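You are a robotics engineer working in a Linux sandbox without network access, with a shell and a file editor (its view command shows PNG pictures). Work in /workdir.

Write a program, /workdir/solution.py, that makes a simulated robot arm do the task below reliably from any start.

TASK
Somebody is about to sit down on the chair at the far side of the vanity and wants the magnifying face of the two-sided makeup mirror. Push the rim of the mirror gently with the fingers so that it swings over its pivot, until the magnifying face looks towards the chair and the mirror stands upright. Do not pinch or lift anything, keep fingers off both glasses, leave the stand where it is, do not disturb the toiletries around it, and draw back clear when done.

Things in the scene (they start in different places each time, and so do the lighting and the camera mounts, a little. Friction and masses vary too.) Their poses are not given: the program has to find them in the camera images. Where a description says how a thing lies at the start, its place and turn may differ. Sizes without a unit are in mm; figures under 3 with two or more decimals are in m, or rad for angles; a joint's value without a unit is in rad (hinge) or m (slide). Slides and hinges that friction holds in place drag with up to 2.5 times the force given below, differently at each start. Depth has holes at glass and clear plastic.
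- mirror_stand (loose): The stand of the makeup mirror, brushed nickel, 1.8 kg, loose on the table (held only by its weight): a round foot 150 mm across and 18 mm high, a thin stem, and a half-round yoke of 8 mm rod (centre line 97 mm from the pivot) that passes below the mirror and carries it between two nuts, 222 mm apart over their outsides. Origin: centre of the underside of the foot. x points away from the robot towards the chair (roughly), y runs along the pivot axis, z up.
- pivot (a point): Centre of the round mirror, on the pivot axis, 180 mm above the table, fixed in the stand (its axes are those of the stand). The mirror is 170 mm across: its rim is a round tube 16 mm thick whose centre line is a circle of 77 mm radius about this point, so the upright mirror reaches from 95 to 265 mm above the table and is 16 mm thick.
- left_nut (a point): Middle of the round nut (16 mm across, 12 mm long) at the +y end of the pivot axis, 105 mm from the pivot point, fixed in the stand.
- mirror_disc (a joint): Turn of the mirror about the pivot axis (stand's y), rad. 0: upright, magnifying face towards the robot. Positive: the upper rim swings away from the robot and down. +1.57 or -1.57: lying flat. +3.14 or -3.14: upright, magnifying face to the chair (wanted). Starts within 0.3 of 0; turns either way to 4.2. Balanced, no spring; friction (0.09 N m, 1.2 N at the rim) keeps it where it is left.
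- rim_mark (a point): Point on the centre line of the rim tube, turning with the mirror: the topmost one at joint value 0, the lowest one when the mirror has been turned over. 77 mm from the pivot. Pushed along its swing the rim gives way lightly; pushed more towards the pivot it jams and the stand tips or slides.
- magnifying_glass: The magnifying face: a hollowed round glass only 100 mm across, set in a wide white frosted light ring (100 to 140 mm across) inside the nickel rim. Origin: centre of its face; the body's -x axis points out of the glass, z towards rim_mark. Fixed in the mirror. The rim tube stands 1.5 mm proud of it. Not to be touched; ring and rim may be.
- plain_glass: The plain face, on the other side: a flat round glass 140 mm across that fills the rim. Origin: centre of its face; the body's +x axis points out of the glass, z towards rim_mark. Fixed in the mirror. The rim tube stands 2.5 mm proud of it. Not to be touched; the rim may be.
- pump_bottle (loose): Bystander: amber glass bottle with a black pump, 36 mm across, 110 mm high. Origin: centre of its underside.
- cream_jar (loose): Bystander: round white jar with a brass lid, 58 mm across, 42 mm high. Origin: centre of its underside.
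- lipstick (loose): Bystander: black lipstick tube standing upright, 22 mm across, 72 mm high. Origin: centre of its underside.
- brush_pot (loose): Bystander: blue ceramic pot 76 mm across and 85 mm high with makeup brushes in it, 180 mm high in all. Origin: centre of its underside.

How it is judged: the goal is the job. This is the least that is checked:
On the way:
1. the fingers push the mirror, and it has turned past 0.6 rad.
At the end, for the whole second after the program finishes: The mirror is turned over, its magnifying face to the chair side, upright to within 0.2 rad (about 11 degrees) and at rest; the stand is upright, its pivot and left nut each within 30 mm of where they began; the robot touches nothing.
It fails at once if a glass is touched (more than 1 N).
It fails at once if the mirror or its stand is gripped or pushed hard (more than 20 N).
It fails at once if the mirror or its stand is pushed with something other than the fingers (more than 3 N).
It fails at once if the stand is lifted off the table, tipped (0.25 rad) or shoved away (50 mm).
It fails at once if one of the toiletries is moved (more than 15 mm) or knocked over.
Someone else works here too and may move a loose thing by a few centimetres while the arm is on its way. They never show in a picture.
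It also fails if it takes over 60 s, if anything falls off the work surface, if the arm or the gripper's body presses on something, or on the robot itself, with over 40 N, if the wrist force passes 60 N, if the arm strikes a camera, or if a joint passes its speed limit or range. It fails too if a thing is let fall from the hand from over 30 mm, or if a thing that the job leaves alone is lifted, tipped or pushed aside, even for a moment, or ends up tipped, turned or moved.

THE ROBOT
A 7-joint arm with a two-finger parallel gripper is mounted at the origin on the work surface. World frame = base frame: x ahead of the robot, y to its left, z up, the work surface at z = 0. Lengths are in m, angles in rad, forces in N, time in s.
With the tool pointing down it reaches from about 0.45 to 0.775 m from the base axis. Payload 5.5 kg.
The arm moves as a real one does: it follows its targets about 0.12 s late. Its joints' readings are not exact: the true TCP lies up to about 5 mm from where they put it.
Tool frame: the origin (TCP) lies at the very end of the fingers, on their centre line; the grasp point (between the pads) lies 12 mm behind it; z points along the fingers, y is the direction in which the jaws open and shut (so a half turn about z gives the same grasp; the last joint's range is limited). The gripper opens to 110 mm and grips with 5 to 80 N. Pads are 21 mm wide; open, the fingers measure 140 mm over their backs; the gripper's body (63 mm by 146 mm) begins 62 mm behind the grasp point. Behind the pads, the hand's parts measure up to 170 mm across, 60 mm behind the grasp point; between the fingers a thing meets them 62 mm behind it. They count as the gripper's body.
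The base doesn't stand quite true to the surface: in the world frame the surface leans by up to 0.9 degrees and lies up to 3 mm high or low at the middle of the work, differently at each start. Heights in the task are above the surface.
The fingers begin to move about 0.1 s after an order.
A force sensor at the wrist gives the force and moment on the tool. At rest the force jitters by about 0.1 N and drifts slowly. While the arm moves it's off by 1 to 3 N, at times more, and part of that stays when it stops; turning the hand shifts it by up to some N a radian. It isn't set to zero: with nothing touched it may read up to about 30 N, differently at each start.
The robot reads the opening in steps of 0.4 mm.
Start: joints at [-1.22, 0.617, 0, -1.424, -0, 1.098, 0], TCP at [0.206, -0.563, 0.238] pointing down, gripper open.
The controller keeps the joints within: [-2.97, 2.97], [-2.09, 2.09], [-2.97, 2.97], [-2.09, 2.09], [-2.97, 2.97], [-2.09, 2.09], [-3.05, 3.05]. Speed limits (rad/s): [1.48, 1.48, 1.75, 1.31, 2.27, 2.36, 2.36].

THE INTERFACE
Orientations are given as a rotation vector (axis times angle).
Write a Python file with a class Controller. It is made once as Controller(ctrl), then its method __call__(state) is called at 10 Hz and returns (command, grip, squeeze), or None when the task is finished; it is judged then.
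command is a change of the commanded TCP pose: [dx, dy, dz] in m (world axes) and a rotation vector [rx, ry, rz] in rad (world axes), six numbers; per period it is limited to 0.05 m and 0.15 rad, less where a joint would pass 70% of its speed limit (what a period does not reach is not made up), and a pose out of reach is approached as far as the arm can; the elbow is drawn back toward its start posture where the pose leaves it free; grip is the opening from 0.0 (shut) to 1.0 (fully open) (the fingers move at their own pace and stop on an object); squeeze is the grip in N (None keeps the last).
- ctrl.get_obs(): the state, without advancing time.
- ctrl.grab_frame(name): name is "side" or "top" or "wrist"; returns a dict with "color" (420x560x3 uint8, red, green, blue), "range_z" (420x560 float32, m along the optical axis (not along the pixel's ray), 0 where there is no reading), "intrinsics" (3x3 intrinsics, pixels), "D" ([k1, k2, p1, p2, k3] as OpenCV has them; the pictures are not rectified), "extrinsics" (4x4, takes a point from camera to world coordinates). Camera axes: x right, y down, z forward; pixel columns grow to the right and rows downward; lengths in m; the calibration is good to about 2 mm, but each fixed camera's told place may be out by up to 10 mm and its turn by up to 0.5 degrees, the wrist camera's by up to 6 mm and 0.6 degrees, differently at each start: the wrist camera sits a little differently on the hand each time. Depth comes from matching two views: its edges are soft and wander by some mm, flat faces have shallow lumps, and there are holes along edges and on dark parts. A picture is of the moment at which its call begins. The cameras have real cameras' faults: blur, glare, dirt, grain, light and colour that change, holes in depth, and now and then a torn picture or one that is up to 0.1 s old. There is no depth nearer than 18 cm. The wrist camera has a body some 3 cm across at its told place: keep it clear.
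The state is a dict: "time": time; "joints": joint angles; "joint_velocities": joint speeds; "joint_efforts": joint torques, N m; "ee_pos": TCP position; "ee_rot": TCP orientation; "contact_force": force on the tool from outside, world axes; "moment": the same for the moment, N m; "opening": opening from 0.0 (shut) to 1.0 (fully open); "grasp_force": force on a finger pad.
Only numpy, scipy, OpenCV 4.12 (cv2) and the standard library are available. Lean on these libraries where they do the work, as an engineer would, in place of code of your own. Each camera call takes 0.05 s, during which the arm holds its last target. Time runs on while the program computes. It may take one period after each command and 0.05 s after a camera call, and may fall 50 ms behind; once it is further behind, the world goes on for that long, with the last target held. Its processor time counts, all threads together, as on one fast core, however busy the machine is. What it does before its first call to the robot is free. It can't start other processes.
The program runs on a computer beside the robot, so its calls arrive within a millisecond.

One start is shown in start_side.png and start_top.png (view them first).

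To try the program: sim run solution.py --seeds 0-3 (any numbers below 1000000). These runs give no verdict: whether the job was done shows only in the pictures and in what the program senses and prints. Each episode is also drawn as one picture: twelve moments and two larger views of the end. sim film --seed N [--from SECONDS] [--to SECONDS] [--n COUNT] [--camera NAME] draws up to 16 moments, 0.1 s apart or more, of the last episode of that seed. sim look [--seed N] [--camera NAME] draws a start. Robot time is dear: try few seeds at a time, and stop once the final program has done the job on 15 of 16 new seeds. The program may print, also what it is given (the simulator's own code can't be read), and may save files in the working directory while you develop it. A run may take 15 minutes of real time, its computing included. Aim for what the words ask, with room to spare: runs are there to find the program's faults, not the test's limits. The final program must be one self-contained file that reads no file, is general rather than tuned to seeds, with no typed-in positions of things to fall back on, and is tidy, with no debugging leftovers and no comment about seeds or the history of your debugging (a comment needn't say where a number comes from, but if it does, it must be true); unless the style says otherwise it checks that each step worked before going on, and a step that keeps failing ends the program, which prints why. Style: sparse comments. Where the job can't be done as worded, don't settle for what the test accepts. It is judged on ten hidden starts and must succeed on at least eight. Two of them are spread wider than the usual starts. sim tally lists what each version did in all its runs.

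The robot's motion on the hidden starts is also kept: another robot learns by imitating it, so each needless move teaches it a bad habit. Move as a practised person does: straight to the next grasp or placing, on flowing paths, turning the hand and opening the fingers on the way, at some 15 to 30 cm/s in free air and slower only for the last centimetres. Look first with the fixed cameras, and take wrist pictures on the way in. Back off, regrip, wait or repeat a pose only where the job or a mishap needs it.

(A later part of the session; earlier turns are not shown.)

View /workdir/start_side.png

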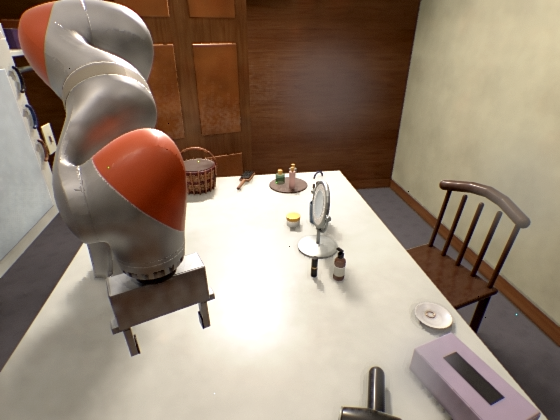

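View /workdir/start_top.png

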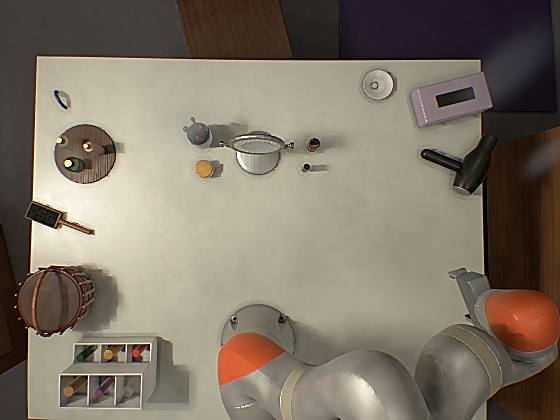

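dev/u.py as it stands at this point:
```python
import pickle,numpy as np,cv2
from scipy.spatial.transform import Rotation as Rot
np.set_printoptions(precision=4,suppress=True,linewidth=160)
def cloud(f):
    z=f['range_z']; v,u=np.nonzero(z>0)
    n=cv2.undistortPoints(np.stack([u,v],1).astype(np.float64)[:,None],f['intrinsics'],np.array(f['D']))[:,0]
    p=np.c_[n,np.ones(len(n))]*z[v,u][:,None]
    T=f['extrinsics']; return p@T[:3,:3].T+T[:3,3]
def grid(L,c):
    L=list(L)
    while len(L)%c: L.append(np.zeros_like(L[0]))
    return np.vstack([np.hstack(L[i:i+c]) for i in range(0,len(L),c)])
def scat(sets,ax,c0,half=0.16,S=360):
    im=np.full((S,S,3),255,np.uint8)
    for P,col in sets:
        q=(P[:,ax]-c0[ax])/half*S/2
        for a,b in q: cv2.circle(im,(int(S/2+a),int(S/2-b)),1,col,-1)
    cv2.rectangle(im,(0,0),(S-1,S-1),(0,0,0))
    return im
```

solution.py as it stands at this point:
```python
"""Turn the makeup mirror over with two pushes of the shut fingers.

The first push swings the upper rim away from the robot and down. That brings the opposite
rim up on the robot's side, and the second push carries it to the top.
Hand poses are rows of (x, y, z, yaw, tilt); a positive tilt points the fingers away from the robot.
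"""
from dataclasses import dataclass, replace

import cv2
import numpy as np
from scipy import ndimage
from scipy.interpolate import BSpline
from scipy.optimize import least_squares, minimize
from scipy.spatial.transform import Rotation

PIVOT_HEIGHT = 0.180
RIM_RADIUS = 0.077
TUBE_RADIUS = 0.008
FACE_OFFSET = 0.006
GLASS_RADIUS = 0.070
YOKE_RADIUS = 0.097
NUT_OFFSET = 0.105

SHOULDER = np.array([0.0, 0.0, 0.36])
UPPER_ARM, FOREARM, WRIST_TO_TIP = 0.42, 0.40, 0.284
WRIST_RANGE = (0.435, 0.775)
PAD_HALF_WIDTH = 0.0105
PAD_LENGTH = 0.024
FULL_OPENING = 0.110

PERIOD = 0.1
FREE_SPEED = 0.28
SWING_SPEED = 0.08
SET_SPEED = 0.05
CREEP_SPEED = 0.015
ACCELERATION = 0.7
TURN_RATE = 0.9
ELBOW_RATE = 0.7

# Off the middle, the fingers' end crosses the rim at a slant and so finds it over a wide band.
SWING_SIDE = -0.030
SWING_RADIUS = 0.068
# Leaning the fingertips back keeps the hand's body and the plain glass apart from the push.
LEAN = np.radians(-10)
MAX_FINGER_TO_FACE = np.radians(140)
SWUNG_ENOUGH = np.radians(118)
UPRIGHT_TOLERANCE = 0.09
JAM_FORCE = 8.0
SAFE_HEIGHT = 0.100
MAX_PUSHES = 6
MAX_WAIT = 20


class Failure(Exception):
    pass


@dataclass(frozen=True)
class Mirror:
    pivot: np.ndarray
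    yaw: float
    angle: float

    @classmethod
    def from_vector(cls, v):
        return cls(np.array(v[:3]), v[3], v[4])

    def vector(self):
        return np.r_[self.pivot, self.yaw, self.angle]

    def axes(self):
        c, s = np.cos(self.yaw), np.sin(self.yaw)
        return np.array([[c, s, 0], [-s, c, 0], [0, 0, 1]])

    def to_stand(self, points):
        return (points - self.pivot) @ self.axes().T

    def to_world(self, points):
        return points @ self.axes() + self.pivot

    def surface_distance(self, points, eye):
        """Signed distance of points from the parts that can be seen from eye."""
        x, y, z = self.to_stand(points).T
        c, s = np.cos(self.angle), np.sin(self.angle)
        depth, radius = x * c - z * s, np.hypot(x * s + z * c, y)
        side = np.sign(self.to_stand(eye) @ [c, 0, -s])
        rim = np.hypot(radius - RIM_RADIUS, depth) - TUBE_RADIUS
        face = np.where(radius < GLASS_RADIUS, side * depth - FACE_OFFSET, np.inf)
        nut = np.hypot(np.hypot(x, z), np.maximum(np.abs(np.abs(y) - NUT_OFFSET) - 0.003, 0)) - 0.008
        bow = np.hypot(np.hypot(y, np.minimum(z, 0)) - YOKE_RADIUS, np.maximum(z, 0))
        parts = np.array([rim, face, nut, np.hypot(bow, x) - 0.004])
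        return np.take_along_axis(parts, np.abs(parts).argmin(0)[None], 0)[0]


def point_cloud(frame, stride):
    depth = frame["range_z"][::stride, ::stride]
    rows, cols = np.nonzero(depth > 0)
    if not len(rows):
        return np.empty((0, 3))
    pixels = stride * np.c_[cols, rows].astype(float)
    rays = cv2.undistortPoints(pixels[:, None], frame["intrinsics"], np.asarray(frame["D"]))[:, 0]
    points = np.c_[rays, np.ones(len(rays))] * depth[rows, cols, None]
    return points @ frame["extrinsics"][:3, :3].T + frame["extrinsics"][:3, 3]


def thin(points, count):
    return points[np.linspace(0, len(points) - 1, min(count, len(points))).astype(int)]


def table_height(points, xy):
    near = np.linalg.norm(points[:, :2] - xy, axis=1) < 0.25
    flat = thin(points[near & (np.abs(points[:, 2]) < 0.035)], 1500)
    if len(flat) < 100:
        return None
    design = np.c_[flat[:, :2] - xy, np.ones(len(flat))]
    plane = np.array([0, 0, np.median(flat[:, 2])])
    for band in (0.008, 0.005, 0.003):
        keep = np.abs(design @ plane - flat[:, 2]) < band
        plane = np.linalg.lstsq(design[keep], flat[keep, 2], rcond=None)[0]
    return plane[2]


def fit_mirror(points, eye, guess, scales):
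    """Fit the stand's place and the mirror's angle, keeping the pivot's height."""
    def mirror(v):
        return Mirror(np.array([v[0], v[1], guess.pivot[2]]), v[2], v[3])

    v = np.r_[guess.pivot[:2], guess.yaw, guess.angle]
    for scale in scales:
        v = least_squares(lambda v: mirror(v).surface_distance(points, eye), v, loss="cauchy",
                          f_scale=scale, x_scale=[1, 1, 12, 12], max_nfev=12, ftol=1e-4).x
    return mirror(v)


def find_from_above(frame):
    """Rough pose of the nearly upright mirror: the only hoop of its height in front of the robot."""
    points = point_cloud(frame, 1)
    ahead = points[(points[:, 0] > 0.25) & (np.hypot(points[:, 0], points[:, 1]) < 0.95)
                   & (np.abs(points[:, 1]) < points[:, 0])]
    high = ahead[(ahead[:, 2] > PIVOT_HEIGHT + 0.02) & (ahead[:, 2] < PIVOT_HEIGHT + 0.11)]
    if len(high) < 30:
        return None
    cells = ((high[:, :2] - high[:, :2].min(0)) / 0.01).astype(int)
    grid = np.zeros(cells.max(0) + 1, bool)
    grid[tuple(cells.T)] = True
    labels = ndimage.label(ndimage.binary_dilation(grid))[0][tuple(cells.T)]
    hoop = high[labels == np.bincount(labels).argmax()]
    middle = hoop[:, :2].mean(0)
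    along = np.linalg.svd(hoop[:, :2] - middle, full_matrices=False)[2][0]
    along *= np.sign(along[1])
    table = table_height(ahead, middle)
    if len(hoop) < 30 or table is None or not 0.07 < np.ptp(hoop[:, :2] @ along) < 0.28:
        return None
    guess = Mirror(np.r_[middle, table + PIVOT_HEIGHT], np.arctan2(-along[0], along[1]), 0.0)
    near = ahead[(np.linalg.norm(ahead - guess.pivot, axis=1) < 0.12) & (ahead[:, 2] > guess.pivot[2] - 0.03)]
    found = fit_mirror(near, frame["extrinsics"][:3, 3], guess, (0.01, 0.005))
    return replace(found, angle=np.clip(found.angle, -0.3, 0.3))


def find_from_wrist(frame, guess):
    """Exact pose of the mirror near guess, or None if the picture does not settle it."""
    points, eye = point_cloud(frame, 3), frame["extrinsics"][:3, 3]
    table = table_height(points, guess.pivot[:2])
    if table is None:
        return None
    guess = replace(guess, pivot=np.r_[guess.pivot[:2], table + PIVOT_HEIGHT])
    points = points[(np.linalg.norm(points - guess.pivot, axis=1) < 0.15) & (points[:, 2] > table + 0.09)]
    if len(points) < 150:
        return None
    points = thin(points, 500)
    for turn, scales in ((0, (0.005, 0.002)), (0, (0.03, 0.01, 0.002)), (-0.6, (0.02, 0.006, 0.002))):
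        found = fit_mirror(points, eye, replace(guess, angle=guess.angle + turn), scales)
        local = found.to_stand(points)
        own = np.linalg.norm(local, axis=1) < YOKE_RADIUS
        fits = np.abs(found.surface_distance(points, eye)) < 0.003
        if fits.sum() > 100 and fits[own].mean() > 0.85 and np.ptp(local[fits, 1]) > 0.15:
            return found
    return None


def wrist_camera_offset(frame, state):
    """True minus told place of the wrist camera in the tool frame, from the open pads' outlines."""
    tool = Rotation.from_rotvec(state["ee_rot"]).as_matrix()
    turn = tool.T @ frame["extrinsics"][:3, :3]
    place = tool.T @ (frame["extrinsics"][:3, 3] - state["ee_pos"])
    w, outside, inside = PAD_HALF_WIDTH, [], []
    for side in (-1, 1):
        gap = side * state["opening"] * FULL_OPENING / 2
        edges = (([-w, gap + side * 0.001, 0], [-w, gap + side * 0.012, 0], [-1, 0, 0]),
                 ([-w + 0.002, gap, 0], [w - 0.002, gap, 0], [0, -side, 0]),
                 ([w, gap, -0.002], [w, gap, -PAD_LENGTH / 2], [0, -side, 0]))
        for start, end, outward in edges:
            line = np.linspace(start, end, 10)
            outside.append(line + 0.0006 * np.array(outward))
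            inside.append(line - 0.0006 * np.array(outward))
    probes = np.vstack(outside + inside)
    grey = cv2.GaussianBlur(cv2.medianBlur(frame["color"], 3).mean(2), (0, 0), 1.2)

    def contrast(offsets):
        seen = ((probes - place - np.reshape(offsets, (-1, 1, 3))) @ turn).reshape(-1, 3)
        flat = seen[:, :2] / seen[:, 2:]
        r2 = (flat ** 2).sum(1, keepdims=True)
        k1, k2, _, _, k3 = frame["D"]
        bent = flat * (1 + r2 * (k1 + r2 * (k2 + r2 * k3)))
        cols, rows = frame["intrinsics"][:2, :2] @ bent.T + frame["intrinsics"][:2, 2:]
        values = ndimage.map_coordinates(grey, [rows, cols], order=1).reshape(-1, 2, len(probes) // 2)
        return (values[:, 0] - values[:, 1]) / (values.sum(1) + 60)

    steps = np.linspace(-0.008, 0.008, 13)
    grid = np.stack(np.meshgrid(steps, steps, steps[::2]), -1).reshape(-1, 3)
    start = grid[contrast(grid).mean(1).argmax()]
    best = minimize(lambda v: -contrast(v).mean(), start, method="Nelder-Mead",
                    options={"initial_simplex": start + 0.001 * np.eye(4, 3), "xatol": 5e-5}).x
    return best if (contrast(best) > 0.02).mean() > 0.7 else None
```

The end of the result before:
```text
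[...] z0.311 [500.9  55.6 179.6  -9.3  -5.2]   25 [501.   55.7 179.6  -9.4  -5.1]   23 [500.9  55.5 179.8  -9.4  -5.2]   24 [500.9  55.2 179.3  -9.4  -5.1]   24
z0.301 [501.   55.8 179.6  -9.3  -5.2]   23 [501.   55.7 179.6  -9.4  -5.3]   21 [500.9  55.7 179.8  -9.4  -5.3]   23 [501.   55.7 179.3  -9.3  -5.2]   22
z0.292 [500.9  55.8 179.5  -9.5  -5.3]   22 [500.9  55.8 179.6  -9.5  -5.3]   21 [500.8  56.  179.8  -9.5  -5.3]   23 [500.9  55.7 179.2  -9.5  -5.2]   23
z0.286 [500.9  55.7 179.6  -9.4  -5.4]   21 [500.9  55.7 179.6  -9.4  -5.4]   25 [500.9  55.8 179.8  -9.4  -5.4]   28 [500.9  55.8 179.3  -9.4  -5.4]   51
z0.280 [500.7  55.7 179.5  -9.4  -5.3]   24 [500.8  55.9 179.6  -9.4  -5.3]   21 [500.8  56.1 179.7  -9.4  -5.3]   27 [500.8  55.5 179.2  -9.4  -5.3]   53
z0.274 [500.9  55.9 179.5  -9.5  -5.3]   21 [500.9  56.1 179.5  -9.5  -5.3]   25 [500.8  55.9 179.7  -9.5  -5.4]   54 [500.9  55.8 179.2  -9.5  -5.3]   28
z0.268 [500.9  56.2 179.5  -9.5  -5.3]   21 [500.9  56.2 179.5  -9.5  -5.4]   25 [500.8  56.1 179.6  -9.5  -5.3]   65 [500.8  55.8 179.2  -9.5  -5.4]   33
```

```bash
cd /workdir; python3 - <<'E'
s=open('solution.py').read()
s=s.replace("""    for turn, scales in ((0, (0.005, 0.002)), (0, (0.03, 0.01, 0.002)), (-0.6, (0.02, 0.006, 0.002))):
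        found = fit_mirror(points, eye, replace(guess, angle=guess.angle + turn), scales)
""","""    for scales in ((0.005, 0.002), (0.03, 0.01, 0.002)):
        found = fit_mirror(points, eye, guess, scales)
""")
s+='''

class Tracker:
    """Keeps the mirror's pose up to date from wrist pictures; two in a row must agree."""

    def __init__(self, mirror):
        self.expect(mirror, np.pi / 2)

    def expect(self, mirror, most_turned):
        # Depth cannot tell the two faces apart, so angles are kept within a half turn below most_turned.
        self.mirror, self.most_turned = mirror, most_turned
        self.last, self.misses, self.sure = None, 0, False

    def update(self, frame, search):
        guess = self.last or self.mirror
        if search:
            guess = replace(guess, angle=guess.angle - np.pi / 4 * (self.misses % 4))
        found = find_from_wrist(frame, guess)
        if found is None:
            self.misses += 1
            self.sure &= self.misses < 3
            return
        found = replace(found, angle=self.most_turned - (self.most_turned - found.angle) % np.pi)
        if self.last and found.gap(self.last) < 0.004:
            self.mirror, self.sure = Mirror.from_vector((found.vector() + self.last.vector()) / 2), True
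        elif found.gap(self.mirror) > 0.015:
            self.sure = False
        self.last, self.misses = found, 0


def reachable_tilt(points, yaw, wanted):
    """The tilt nearest to wanted that keeps the wrist within the arm's easy reach."""
    arm = points - SHOULDER
    ahead = arm[:, 0] * np.cos(yaw) + arm[:, 1] * np.sin(yaw)

    def tilt_at(reach):
        sine = (reach ** 2 - (arm ** 2).sum(1) - WRIST_TO_TIP ** 2) / (2 * WRIST_TO_TIP * np.hypot(ahead, arm[:, 2]))
        return np.arctan2(arm[:, 2], ahead) - np.arcsin(np.clip(sine, -1, 1))

    return np.clip(wanted, tilt_at(WRIST_RANGE[1]), tilt_at(WRIST_RANGE[0]))


def in_swing_plane(angle):
    """Unit vectors in the stand's frame, turned from straight up away from the robot."""
    return np.c_[np.sin(angle), np.zeros_like(angle), np.cos(angle)]


def smoothstep(t):
    t = np.clip(t, 0, 1)
    return t * t * (3 - 2 * t)


@dataclass(frozen=True)
class Push:
    poses: np.ndarray
    angles: np.ndarray
    off_face: np.ndarray
    speed: float


def swing_push(mirror):
    """Carry the upper rim over and down, from the magnifying side."""
    angles = np.linspace(mirror.angle - 0.1, MAX_FINGER_TO_FACE - LEAN, 120)
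    radial, off_face = in_swing_plane(angles), in_swing_plane(angles - np.pi / 2)
    rim = SWING_RADIUS * radial + [0, SWING_SIDE, 0]
    tilts = reachable_tilt(mirror.to_world(rim + 0.015 * off_face), mirror.yaw, LEAN * smoothstep(angles / angles[-1]))
    to_face = angles + tilts
    # First the fingertips' far edge rides on the rim, then their end, then their near edge.
    along = PAD_HALF_WIDTH * np.sin(to_face) * (2 * smoothstep((np.degrees(to_face) - 40) / 55) - 1)
    above = TUBE_RADIUS + PAD_HALF_WIDTH * np.hypot(np.cos(to_face), 0.15)
    tips = mirror.to_world(rim + along[:, None] * radial + above[:, None] * off_face)
    keep = to_face <= MAX_FINGER_TO_FACE
    poses = np.c_[tips, np.full(len(tips), mirror.yaw), tilts]
    return Push(poses[keep], angles[keep], off_face[keep], SWING_SPEED)


def upright_push(mirror, way):
    """Carry the raised rim to the top with the flat of the fingers, away from the robot if way is 1."""
    angles = np.linspace(mirror.angle - 0.1 * way, np.pi, 50)
    rim = RIM_RADIUS * in_swing_plane(angles - np.pi)
    first_tilt = max(LEAN, abs(np.pi - mirror.angle) - MAX_PUSH_SLANT)
    tilts = reachable_tilt(mirror.to_world(rim + [-0.0185 * way, 0, -0.015]), mirror.yaw,
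                           way * np.linspace(first_tilt, LEAN, len(angles)))
    off_face = way * in_swing_plane(-tilts - np.pi / 2)
    # The fingers rise a little faster than the rim, so that friction helps it round.
    overlap = np.linspace(0.018, 0.012, len(angles))[:, None]
    tips = mirror.to_world(rim + (TUBE_RADIUS + PAD_HALF_WIDTH) * off_face - overlap * in_swing_plane(-tilts))
    return Push(np.c_[tips, np.full(len(tips), mirror.yaw), tilts], angles, off_face, UPRIGHT_SPEED)


def next_push(mirror):
    """What the mirror needs next: "swing", "raise", "ease back" or None."""
    if mirror.angle < SWUNG_ENOUGH:
        return "swing"
    if abs(mirror.angle - np.pi) < UPRIGHT_TOLERANCE:
        return None
    return "raise" if mirror.angle < np.pi else "ease back"


def plan_push(kind, mirror):
    return swing_push(mirror) if kind == "swing" else upright_push(mirror, 1 if kind == "raise" else -1)


def curve(start, corners, end_yaw, end_tilt):
    """Hand poses on a smooth curve from start, rounding the corners and ending at the last one."""
    corners = np.vstack([start[:3], corners])
    degree = min(3, len(corners) - 1)
    knots = np.r_[np.zeros(degree), np.linspace(0, 1, len(corners) - degree + 1), np.ones(degree)]
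    points = BSpline(knots, corners, degree)(np.linspace(0, 1, 200))
    share = distance_along(points)
    share = smoothstep(share / (0.9 * share[-1]))
    yaws = start[3] + share * (end_yaw - start[3])
    tilts = reachable_tilt(points, yaws, start[4] + share * (end_tilt - start[4]))
    return np.c_[points, yaws, tilts + (1 - share) * (start[4] - tilts[0]) + share * (end_tilt - tilts[-1])]


def at_height(point, height):
    return np.r_[point[:2], height]


def route_to_push(start, off_face, mirror, push):
    """From start, over the mirror and down to where the push begins. off_face is None unless in contact."""
    here, entry = mirror.to_stand(start[:3]), mirror.to_stand(push.poses[0, :3])
    before = entry + 0.035 * at_height(push.off_face[0], max(push.off_face[0, 2], 0.15))
    if off_face is not None:
        out = here + 0.02 * off_face
        corners = [at_height(out, out[2] + 0.03), at_height(out - [0.02, 0, 0], CROSSING_HEIGHT),
                   at_height(before, CROSSING_HEIGHT)]
    elif np.linalg.norm(here[:2]) > 0.25:
        corners = [at_height(here + share * (before - here), LOOK_HEIGHT) for share in (0.35, 0.95)]
        corners.append(at_height(before, CROSSING_HEIGHT))
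    else:
        corners = [at_height(here, max(here[2], CROSSING_HEIGHT)), at_height(before, CROSSING_HEIGHT)]
    return curve(start, mirror.to_world(np.array(corners + [before, entry])), *push.poses[0, 3:])


def route_clear(start, off_face, mirror):
    """Off the rim and up to a place from which the wrist camera sees the whole mirror."""
    out = mirror.to_stand(start[:3]) + 0.045 * at_height(off_face, max(off_face[2], 0.15))
    corners = mirror.to_world(np.array([out, at_height(out + [-0.02, 0, 0], CLEAR_HEIGHT)]))
    return curve(start, corners, start[3], reachable_tilt(corners[-1:], start[3], start[4])[0])


def distance_along(points):
    return np.r_[0, np.cumsum(np.linalg.norm(np.diff(points[:, :3], axis=0), axis=1) + 1e-9)]


def speed_limits(path, caps):
    """Highest speed at each pose that respects bends, joint rates and the braking distance ahead."""
    s = distance_along(path)
    tangent = np.gradient(path[:, :3], s, axis=0)
    bend = np.linalg.norm(np.gradient(tangent, s, axis=0), axis=1)
    turn = np.linalg.norm(np.gradient(path[:, 3:], s, axis=0), axis=1)
    wrist = path[:, :3] - WRIST_TO_TIP * orientation(path).apply([0, 0, 1]) - SHOULDER
    cosine = ((wrist ** 2).sum(1) - UPPER_ARM ** 2 - FOREARM ** 2) / (2 * UPPER_ARM * FOREARM)
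    elbow = np.abs(np.gradient(np.arccos(np.clip(cosine, -1, 1)), s))
    caps = np.minimum.reduce([caps, np.maximum(np.sqrt(ACCELERATION / (bend + 1e-6)), UPRIGHT_SPEED),
                              TURN_RATE / (turn + 1e-6), ELBOW_RATE / (elbow + 1e-6)])
    caps[-1] = 0
    energy = np.minimum.accumulate((caps ** 2 + 2 * ACCELERATION * s)[::-1])[::-1]
    return np.sqrt(np.maximum(energy - 2 * ACCELERATION * s, 0))


def orientation(poses):
    return Rotation.from_euler("ZY", poses[..., 3:] * [1, -1] + [0, np.pi])


class Controller:
    def __init__(self, ctrl):
        self.ctrl = ctrl
        self.steps = self.run()

    def __call__(self, state):
        self.state = state
        try:
            return next(self.steps, None)
        except Failure as failure:
            print("Stopped:", failure)
            return None

    def run(self):
        self.survey()
        for _ in range(MAX_PUSHES):
            kind = next_push(self.tracker.mirror)
            if kind is None:
                break
            went_well = yield from self.push(kind)
            if self.off_face is not None and not (went_well and kind == "swing"):
                yield from self.draw_back()
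        if self.off_face is not None:
            yield from self.draw_back()
        angle = self.tracker.mirror.angle
        if next_push(self.tracker.mirror):
            raise Failure(f"the mirror stands at {angle:.2f} rad after {MAX_PUSHES} pushes")
        print(f"Mirror turned over, {np.degrees(angle - np.pi):+.1f} degrees from upright.")

    def survey(self):
        """Find the mirror and see how the wrist camera sits, while the fingers are still open."""
        self.rotation = Rotation.from_rotvec(self.state["ee_rot"])
        backward = self.rotation.apply([-1, 0, 0])
        self.pose = np.r_[self.state["ee_pos"], np.arctan2(backward[1], backward[0]), 0.0]
        self.speed, self.off_face = 0.0, None
        self.forces = deque([self.state["contact_force"]], maxlen=5)
        mirror = self.first_result(lambda: find_from_above(self.ctrl.grab_frame("top")))
        if mirror is None:
            raise Failure("the top camera does not show the mirror")
        self.tracker = Tracker(mirror)
        self.camera_offset = self.first_result(lambda: wrist_camera_offset(self.ctrl.grab_frame("wrist"), self.state))
        if self.camera_offset is None:
            print("The fingertips are not clear in the wrist pictures; using the camera's told place.")
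            self.camera_offset = np.zeros(3)

    @staticmethod
    def first_result(attempt):
        return next((result for result in (attempt() for _ in range(5)) if result is not None), None)

    def look(self, search):
        frame = self.ctrl.grab_frame("wrist")
        extrinsics = np.array(frame["extrinsics"])
        extrinsics[:3, 3] += Rotation.from_rotvec(self.state["ee_rot"]).apply(self.camera_offset)
        self.tracker.update(dict(frame, extrinsics=extrinsics), search)

    def push(self, kind):
        """Go to the rim, steering by the wrist camera, and push it. False if that was cut short."""
        start, off_face, mirror = self.pose, self.off_face, self.tracker.mirror
        index, waited = 0.0, 0
        while True:
            push = plan_push(kind, mirror)
            route = route_to_push(start, off_face, mirror, push)[:-1]
            path = np.vstack([route, push.poses])
            caps = np.r_[np.full(len(route), FREE_SPEED), np.full(len(push.poses), push.speed)]
            to_go = np.interp(len(route), np.arange(len(path)), distance_along(path)) - self.travelled(path, index)
            if to_go < 0.025:
                break
            # The fingers stay above the mirror's sweep until the pictures and the plan agree.
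            gate = np.nonzero(mirror.to_stand(route[:, :3])[:, 2] > SAFE_HEIGHT)[0][-1]
            settled = self.tracker.sure and mirror.gap(self.tracker.mirror) < 0.006
            stop = len(path) - 1 if settled else max(gate, index)
            index = yield from self.advance(path, caps, index, stop)
            if self.force_rise() > JAM_FORCE:
                raise Failure("the hand met something on its way to the rim")
            self.forces.append(self.state["contact_force"])
            waited += index >= stop
            if waited > MAX_WAIT:
                raise Failure("the wrist camera does not show the mirror clearly")
            local = mirror.to_stand(self.state["ee_pos"])
            if np.linalg.norm(local[:2]) < LOOK_DISTANCE and local[2] > 0.06:
                self.look(search=waited > 0)
            if next_push(self.tracker.mirror) == kind:
                mirror = mirror.toward(self.tracker.mirror, 0.01)
            elif local[2] > SAFE_HEIGHT - 0.01:
                self.off_face, self.speed = None, 0.0
                return False

        jammed = False
        while index < len(path) - 1 and not jammed:
            index = yield from self.advance(path, caps, index, len(path) - 1)
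            jammed = self.force_rise() > JAM_FORCE
        reached = max(0, int(index) - len(route))
        angle = push.angles[reached]
        self.off_face, self.speed = push.off_face[reached], 0.0
        self.tracker.expect(replace(mirror, angle=angle), angle + (0.17 if kind == "swing" else 0.8))
        if jammed:
            print("The rim resisted; letting go to look again.")
        return not jammed

    def draw_back(self):
        """Leave the rim and see how the mirror stands."""
        path = route_clear(self.pose, self.off_face, self.tracker.mirror)
        caps, end = np.full(len(path), FREE_SPEED), len(path) - 1
        index, waited = 0.0, 0
        while index < end or not self.tracker.sure:
            index = yield from self.advance(path, caps, index, end)
            waited += index >= end
            if waited > MAX_WAIT:
                raise Failure("the wrist camera does not show how the mirror stands")
            if self.tracker.mirror.to_stand(self.state["ee_pos"])[2] > SAFE_HEIGHT - 0.02:
                self.look(search=waited > 2)
        self.off_face = None

    def force_rise(self):
        return np.linalg.norm(self.state["contact_force"] - np.median(self.forces, axis=0))

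    @staticmethod
    def travelled(path, index):
        return np.interp(index, np.arange(len(path)), distance_along(path))

    def advance(self, path, caps, index, stop):
        """Move along the path for one period, braking for index stop, and return the index reached."""
        s, limits = distance_along(path), speed_limits(path, caps)
        here, end = self.travelled(path, index), self.travelled(path, stop)
        dt = PERIOD / 10
        for _ in range(10):
            allowed = min(np.interp(here, s, limits), np.sqrt(2 * ACCELERATION * (end - here)))
            self.speed = min(self.speed + ACCELERATION * dt, max(allowed, CREEP_SPEED))
            here = min(end, here + self.speed * dt)
        pose = np.array([np.interp(here, s, column) for column in path.T])
        rotation = orientation(pose)
        command = np.r_[pose[:3] - self.pose[:3], (rotation * self.rotation.inv()).as_rotvec()]
        self.pose, self.rotation = pose, rotation
        yield command, 0.0, SQUEEZE
        return stop if here >= end else np.interp(here, s, np.arange(len(path)))
'''
s=s.replace("from dataclasses","from collections import deque\nfrom dataclasses")
s=s.replace("SET_SPEED = 0.05","UPRIGHT_SPEED = 0.05").replace("ELBOW_RATE = 0.7\n","ELBOW_RATE = 0.7\nSQUEEZE = 10.0\n")
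s=s.replace("SWUNG_ENOUGH =","MAX_PUSH_SLANT = np.radians(35)\nSWUNG_ENOUGH =")
s=s.replace("SAFE_HEIGHT = 0.100\n","")
s=s.replace("MAX_WAIT = 20\n","""MAX_WAIT = 20

# Fingertip heights above the pivot.
SAFE_HEIGHT = 0.100
CROSSING_HEIGHT = 0.130
CLEAR_HEIGHT = 0.170
LOOK_HEIGHT = 0.200
LOOK_DISTANCE = 0.20
""")
s=s.replace("""    def axes(self):""","""    def gap(self, other):
        \"\"\"About how far apart the two poses put the rim.\"\"\"
        return np.linalg.norm((other.vector() - self.vector()) * [1, 1, 1, RIM_RADIUS, RIM_RADIUS])

    def toward(self, other, step):
        share = step / max(step, self.gap(other))
        return Mirror.from_vector(self.vector() + share * (other.vector() - self.vector()))

    def axes(self):""")
open('solution.py','w').write(s)
E
cat > dev/t2.py <<'E'
# kinematic dry run with a perfect tracker
import sys;sys.path.insert(0,'.')
from u import *
import solution as S
def box(h,z0,z1,hy,n=9):
    g=np.stack(np.meshgrid(np.linspace(-h,h,n),np.linspace(-hy,hy,2*n),np.linspace(z0,z1,n)),-1).reshape(-1,3);return g
FING=box(.0105,-.074,0,.015,11);BODY=box(.0315,-.15,-.072,.085)
def parts(m,P):
    x,y,z=m.to_stand(P).T;c,s=np.cos(m.angle),np.sin(m.angle);n=x*c-z*s;r=np.hypot(x*s+z*c,y)
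    rim=np.minimum(np.hypot(r-.077,n)-.008,np.hypot(np.maximum(r-.07,0),np.maximum(abs(n)-.0055,0)))
    mag=np.hypot(np.maximum(r-.05,0),n+.0065);pl=np.hypot(np.maximum(r-.07,0),n-.0055)
    nut=np.hypot(np.hypot(x,z),np.maximum(abs(y)-.111,0))-.008
    return rim.min(),mag.min(),pl.min(),nut.min()
ims=[]
for (x,y,yaw,th) in [(.6,0,0,0),(.42,.0,-.45,-.3),(.42,.2,.45,.3),(.73,.2,.45,.3),(.73,-.15,.4,-.3),(.5,-.2,-.5,-.3)]:
    m=S.Mirror(np.array([x,y,.18]),yaw,th);start=np.array([.206,-.563,.238,-1.22,0])
    p1=S.swing_push(m);r1=S.route_to_push(start,None,m,p1);m2=S.replace(m,angle=p1.angles[-1])
    p2=S.upright_push(m2,1);r2=S.route_to_push(p1.poses[-1],p1.off_face[-1],m2,p2);m3=S.replace(m,angle=np.pi)
    r3=S.route_clear(p2.poses[-1],p2.off_face[-1],m3)
    print((x,y,yaw,th),'swing end',np.degrees(m2.angle).round())
    im=np.full((400,400,3),255,np.uint8);cv2.circle(im,(220,280),int(85*1.3),(200,200,200))
    for name,path,angs in (('r1',r1,[th]*200),('p1',p1.poses,np.maximum(p1.angles,th)),('r2',r2,[m2.angle]*200),('p2',p2.poses,np.maximum(p2.angles,m2.angle)),('r3',r3,[np.pi]*200)):
        R=S.orientation(path);F=np.array([parts(S.replace(m,angle=a),R[i].apply(FING)+path[i,:3]) for i,a in enumerate(angs)]);B=np.array([parts(S.replace(m,angle=a),R[i].apply(BODY)+path[i,:3]) for i,a in enumerate(angs)])
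        D=np.linalg.norm(path[:,:3]-.284*R.apply([0,0,1])-S.SHOULDER,axis=1);s=S.distance_along(path)
        v=S.speed_limits(path,np.full(len(path),{'p1':.08,'p2':.05}.get(name,.28)));mid=(s>.03)&(s<s[-1]-.03)
        print('  %s len %.2f T %.1f D %.3f-%.3f tilt %3.0f %3.0f..%3.0f %3.0f rim %.1f (max %.1f, mid %.1f) mag %.1f plain %.1f body %.1f'%(name,s[-1],(np.diff(s)/np.maximum(v[:-1],.015)).sum(),D.min(),D.max(),*np.degrees([path[0,4],path[:,4].min(),path[:,4].max(),path[-1,4]]),F[:,0].min()*1e3,F[8:,0].max()*1e3,F[mid,0].min()*1e3 if mid.any() else 0,F[:,1].min()*1e3,F[:,2].min()*1e3,B.min()*1e3))
        L=m.to_stand(path[:,:3]);cv2.polylines(im,[np.int32(np.c_[220+L[:,0]*1300,280-L[:,2]*1300])],False,(0,0,255) if name[0]=='p' else (255,0,0),1,cv2.LINE_AA)
    for a in (th,m2.angle): cv2.line(im,(int(220+100*np.sin(a)),int(280-100*np.cos(a))),(int(220-100*np.sin(a)),int(280+100*np.cos(a))),(0,160,0),2)
    ims.append(im)
cv2.imwrite('pics/paths.png',grid(ims,3))
E
python3 dev/t2.py
```

View /workdir/pics/paths.png

```text
(0.6, 0, 0, 0) swing end 150.0
  r1 len 0.76 T 3.0 D 0.556-0.621 tilt   0   0..  0   0 rim 6.9 (max 530.5, mid 33.1) mag 20.3 plain 20.4 body 54.0
  p1 len 0.20 T 2.5 D 0.600-0.724 tilt  -0 -10.. -0 -10 rim 0.1 (max 2.1, mid 0.1) mag 14.0 plain 13.6 body 30.4
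  r2 len 0.36 T 1.8 D 0.560-0.715 tilt -10 -10.. -5  -5 rim 0.2 (max 58.2, mid 23.6) mag 14.1 plain 13.6 body 30.4
  p2 len 0.05 T 1.0 D 0.579-0.651 tilt  -5 -10.. -5 -10 rim 0.0 (max 0.5, mid 0.0) mag 23.4 plain 4.5 body 41.4
  r3 len 0.13 T 0.7 D 0.620-0.651 tilt -10 -10..-10 -10 rim 0.5 (max 109.6, mid 28.5) mag 23.4 plain 4.5 body 52.2
(0.42, 0.0, -0.45, -0.3) swing end 150.0
  r1 len 0.72 T 2.8 D 0.433-0.621 tilt   0 -11..  0  -8 rim 1.9 (max 438.5, mid 27.8) mag 20.3 plain 18.0 body 48.6
  p1 len 0.22 T 2.8 D 0.432-0.526 tilt  -8 -10.. -0 -10 rim -2.8 (max 2.1, mid 0.1) mag 14.0 plain 12.4 body 30.4
  r2 len 0.36 T 1.7 D 0.433-0.524 tilt -10 -14..-10 -11 rim 0.2 (max 58.3, mid 23.6) mag 14.1 plain 13.7 body 30.4
  p2 len 0.05 T 1.0 D 0.433-0.477 tilt -11 -11.. -7 -10 rim 0.0 (max 0.5, mid 0.0) mag 23.4 plain 4.5 body 40.8
  r3 len 0.13 T 0.7 D 0.456-0.477 tilt -10 -10..-10 -10 rim 0.5 (max 109.6, mid 28.5) mag 23.4 plain 4.5 body 52.2
(0.42, 0.2, 0.45, 0.3) swing end 150.0
  r1 len 0.86 T 3.3 D 0.455-0.621 tilt   0  -0..  0  -0 rim 6.9 (max 626.7, mid 35.6) mag 20.3 plain 20.4 body 58.8
  p1 len 0.18 T 2.3 D 0.493-0.590 tilt  -0 -10.. -0 -10 rim 0.1 (max 2.1, mid 0.1) mag 14.0 plain 13.6 body 30.4
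  r2 len 0.36 T 1.7 D 0.435-0.582 tilt -10 -10.. -5  -5 rim 0.2 (max 58.2, mid 23.6) mag 14.1 plain 13.6 body 30.4
  p2 len 0.05 T 1.0 D 0.450-0.522 tilt  -5 -10.. -5 -10 rim 0.0 (max 0.5, mid 0.0) mag 23.4 plain 4.5 body 41.4
  r3 len 0.13 T 0.7 D 0.496-0.522 tilt -10 -10..-10 -10 rim 0.5 (max 109.6, mid 28.5) mag 23.4 plain 4.5 body 52.2
(0.73, 0.2, 0.45, 0.3) swing end 129.0
  r1 len 0.99 T 3.8 D 0.557-0.771 tilt   0   0..  1   1 rim 6.9 (max 760.7, mid 35.7) mag 20.3 plain 20.4 body 59.3
  p1 len 0.15 T 2.0 D 0.769-0.785 tilt   1   1.. 13  11 rim 0.1 (max 2.1, mid 0.2) mag 14.0 plain 13.6 body 30.6
  r2 len 0.38 T 2.1 D 0.597-0.781 tilt  11  11.. 16  16 rim 0.2 (max 87.5, mid 22.8) mag 14.2 plain 13.6 body 30.6
  p2 len 0.08 T 1.6 D 0.615-0.775 tilt  16  -6.. 16  -4 rim 0.0 (max 0.5, mid 0.0) mag 21.8 plain 3.3 body 41.4
  r3 len 0.13 T 0.7 D 0.741-0.775 tilt  -4  -4.. -4  -4 rim 0.5 (max 110.1, mid 27.2) mag 21.8 plain 3.3 body 52.2
(0.73, -0.15, 0.4, -0.3) swing end 130.0
  r1 len 0.72 T 2.9 D 0.618-0.745 tilt   0   0..  0   0 rim 3.8 (max 542.9, mid 28.4) mag 20.3 plain 19.0 body 50.0
  p1 len 0.20 T 2.5 D 0.745-0.783 tilt  -0  -0.. 13  10 rim -2.1 (max 2.1, mid 0.1) mag 14.0 plain 13.2 body 30.5
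  r2 len 0.38 T 2.0 D 0.624-0.780 tilt  10  10.. 15  15 rim 0.2 (max 86.7, mid 23.1) mag 14.1 plain 13.6 body 30.5
  p2 len 0.08 T 1.6 D 0.636-0.775 tilt  15  -8.. 15  -7 rim 0.0 (max 0.5, mid 0.0) mag 22.5 plain 3.8 body 41.4
  r3 len 0.13 T 0.7 D 0.749-0.775 tilt  -7  -7.. -7  -7 rim 0.5 (max 109.9, mid 28.0) mag 22.5 plain 3.8 body 52.2
(0.5, -0.2, -0.5, -0.3) swing end 150.0
  r1 len 0.58 T 2.3 D 0.500-0.621 tilt   0   0..  0   0 rim 3.8 (max 325.3, mid 28.2) mag 20.3 plain 19.0 body 50.0
  p1 len 0.22 T 2.8 D 0.518-0.659 tilt  -0 -10.. -0 -10 rim -2.1 (max 2.1, mid 0.1) mag 14.0 plain 13.2 body 30.4
  r2 len 0.36 T 1.7 D 0.502-0.651 tilt -10 -10.. -5  -5 rim 0.2 (max 58.2, mid 23.6) mag 14.1 plain 13.6 body 30.4
  p2 len 0.05 T 1.0 D 0.520-0.592 tilt  -5 -10.. -5 -10 rim 0.0 (max 0.5, mid 0.0) mag 23.4 plain 4.5 body 41.4
  r3 len 0.13 T 0.7 D 0.563-0.592 tilt -10 -10..-10 -10 rim 0.5 (max 109.6, mid 28.5) mag 23.4 plain 4.5 body 52.2
```

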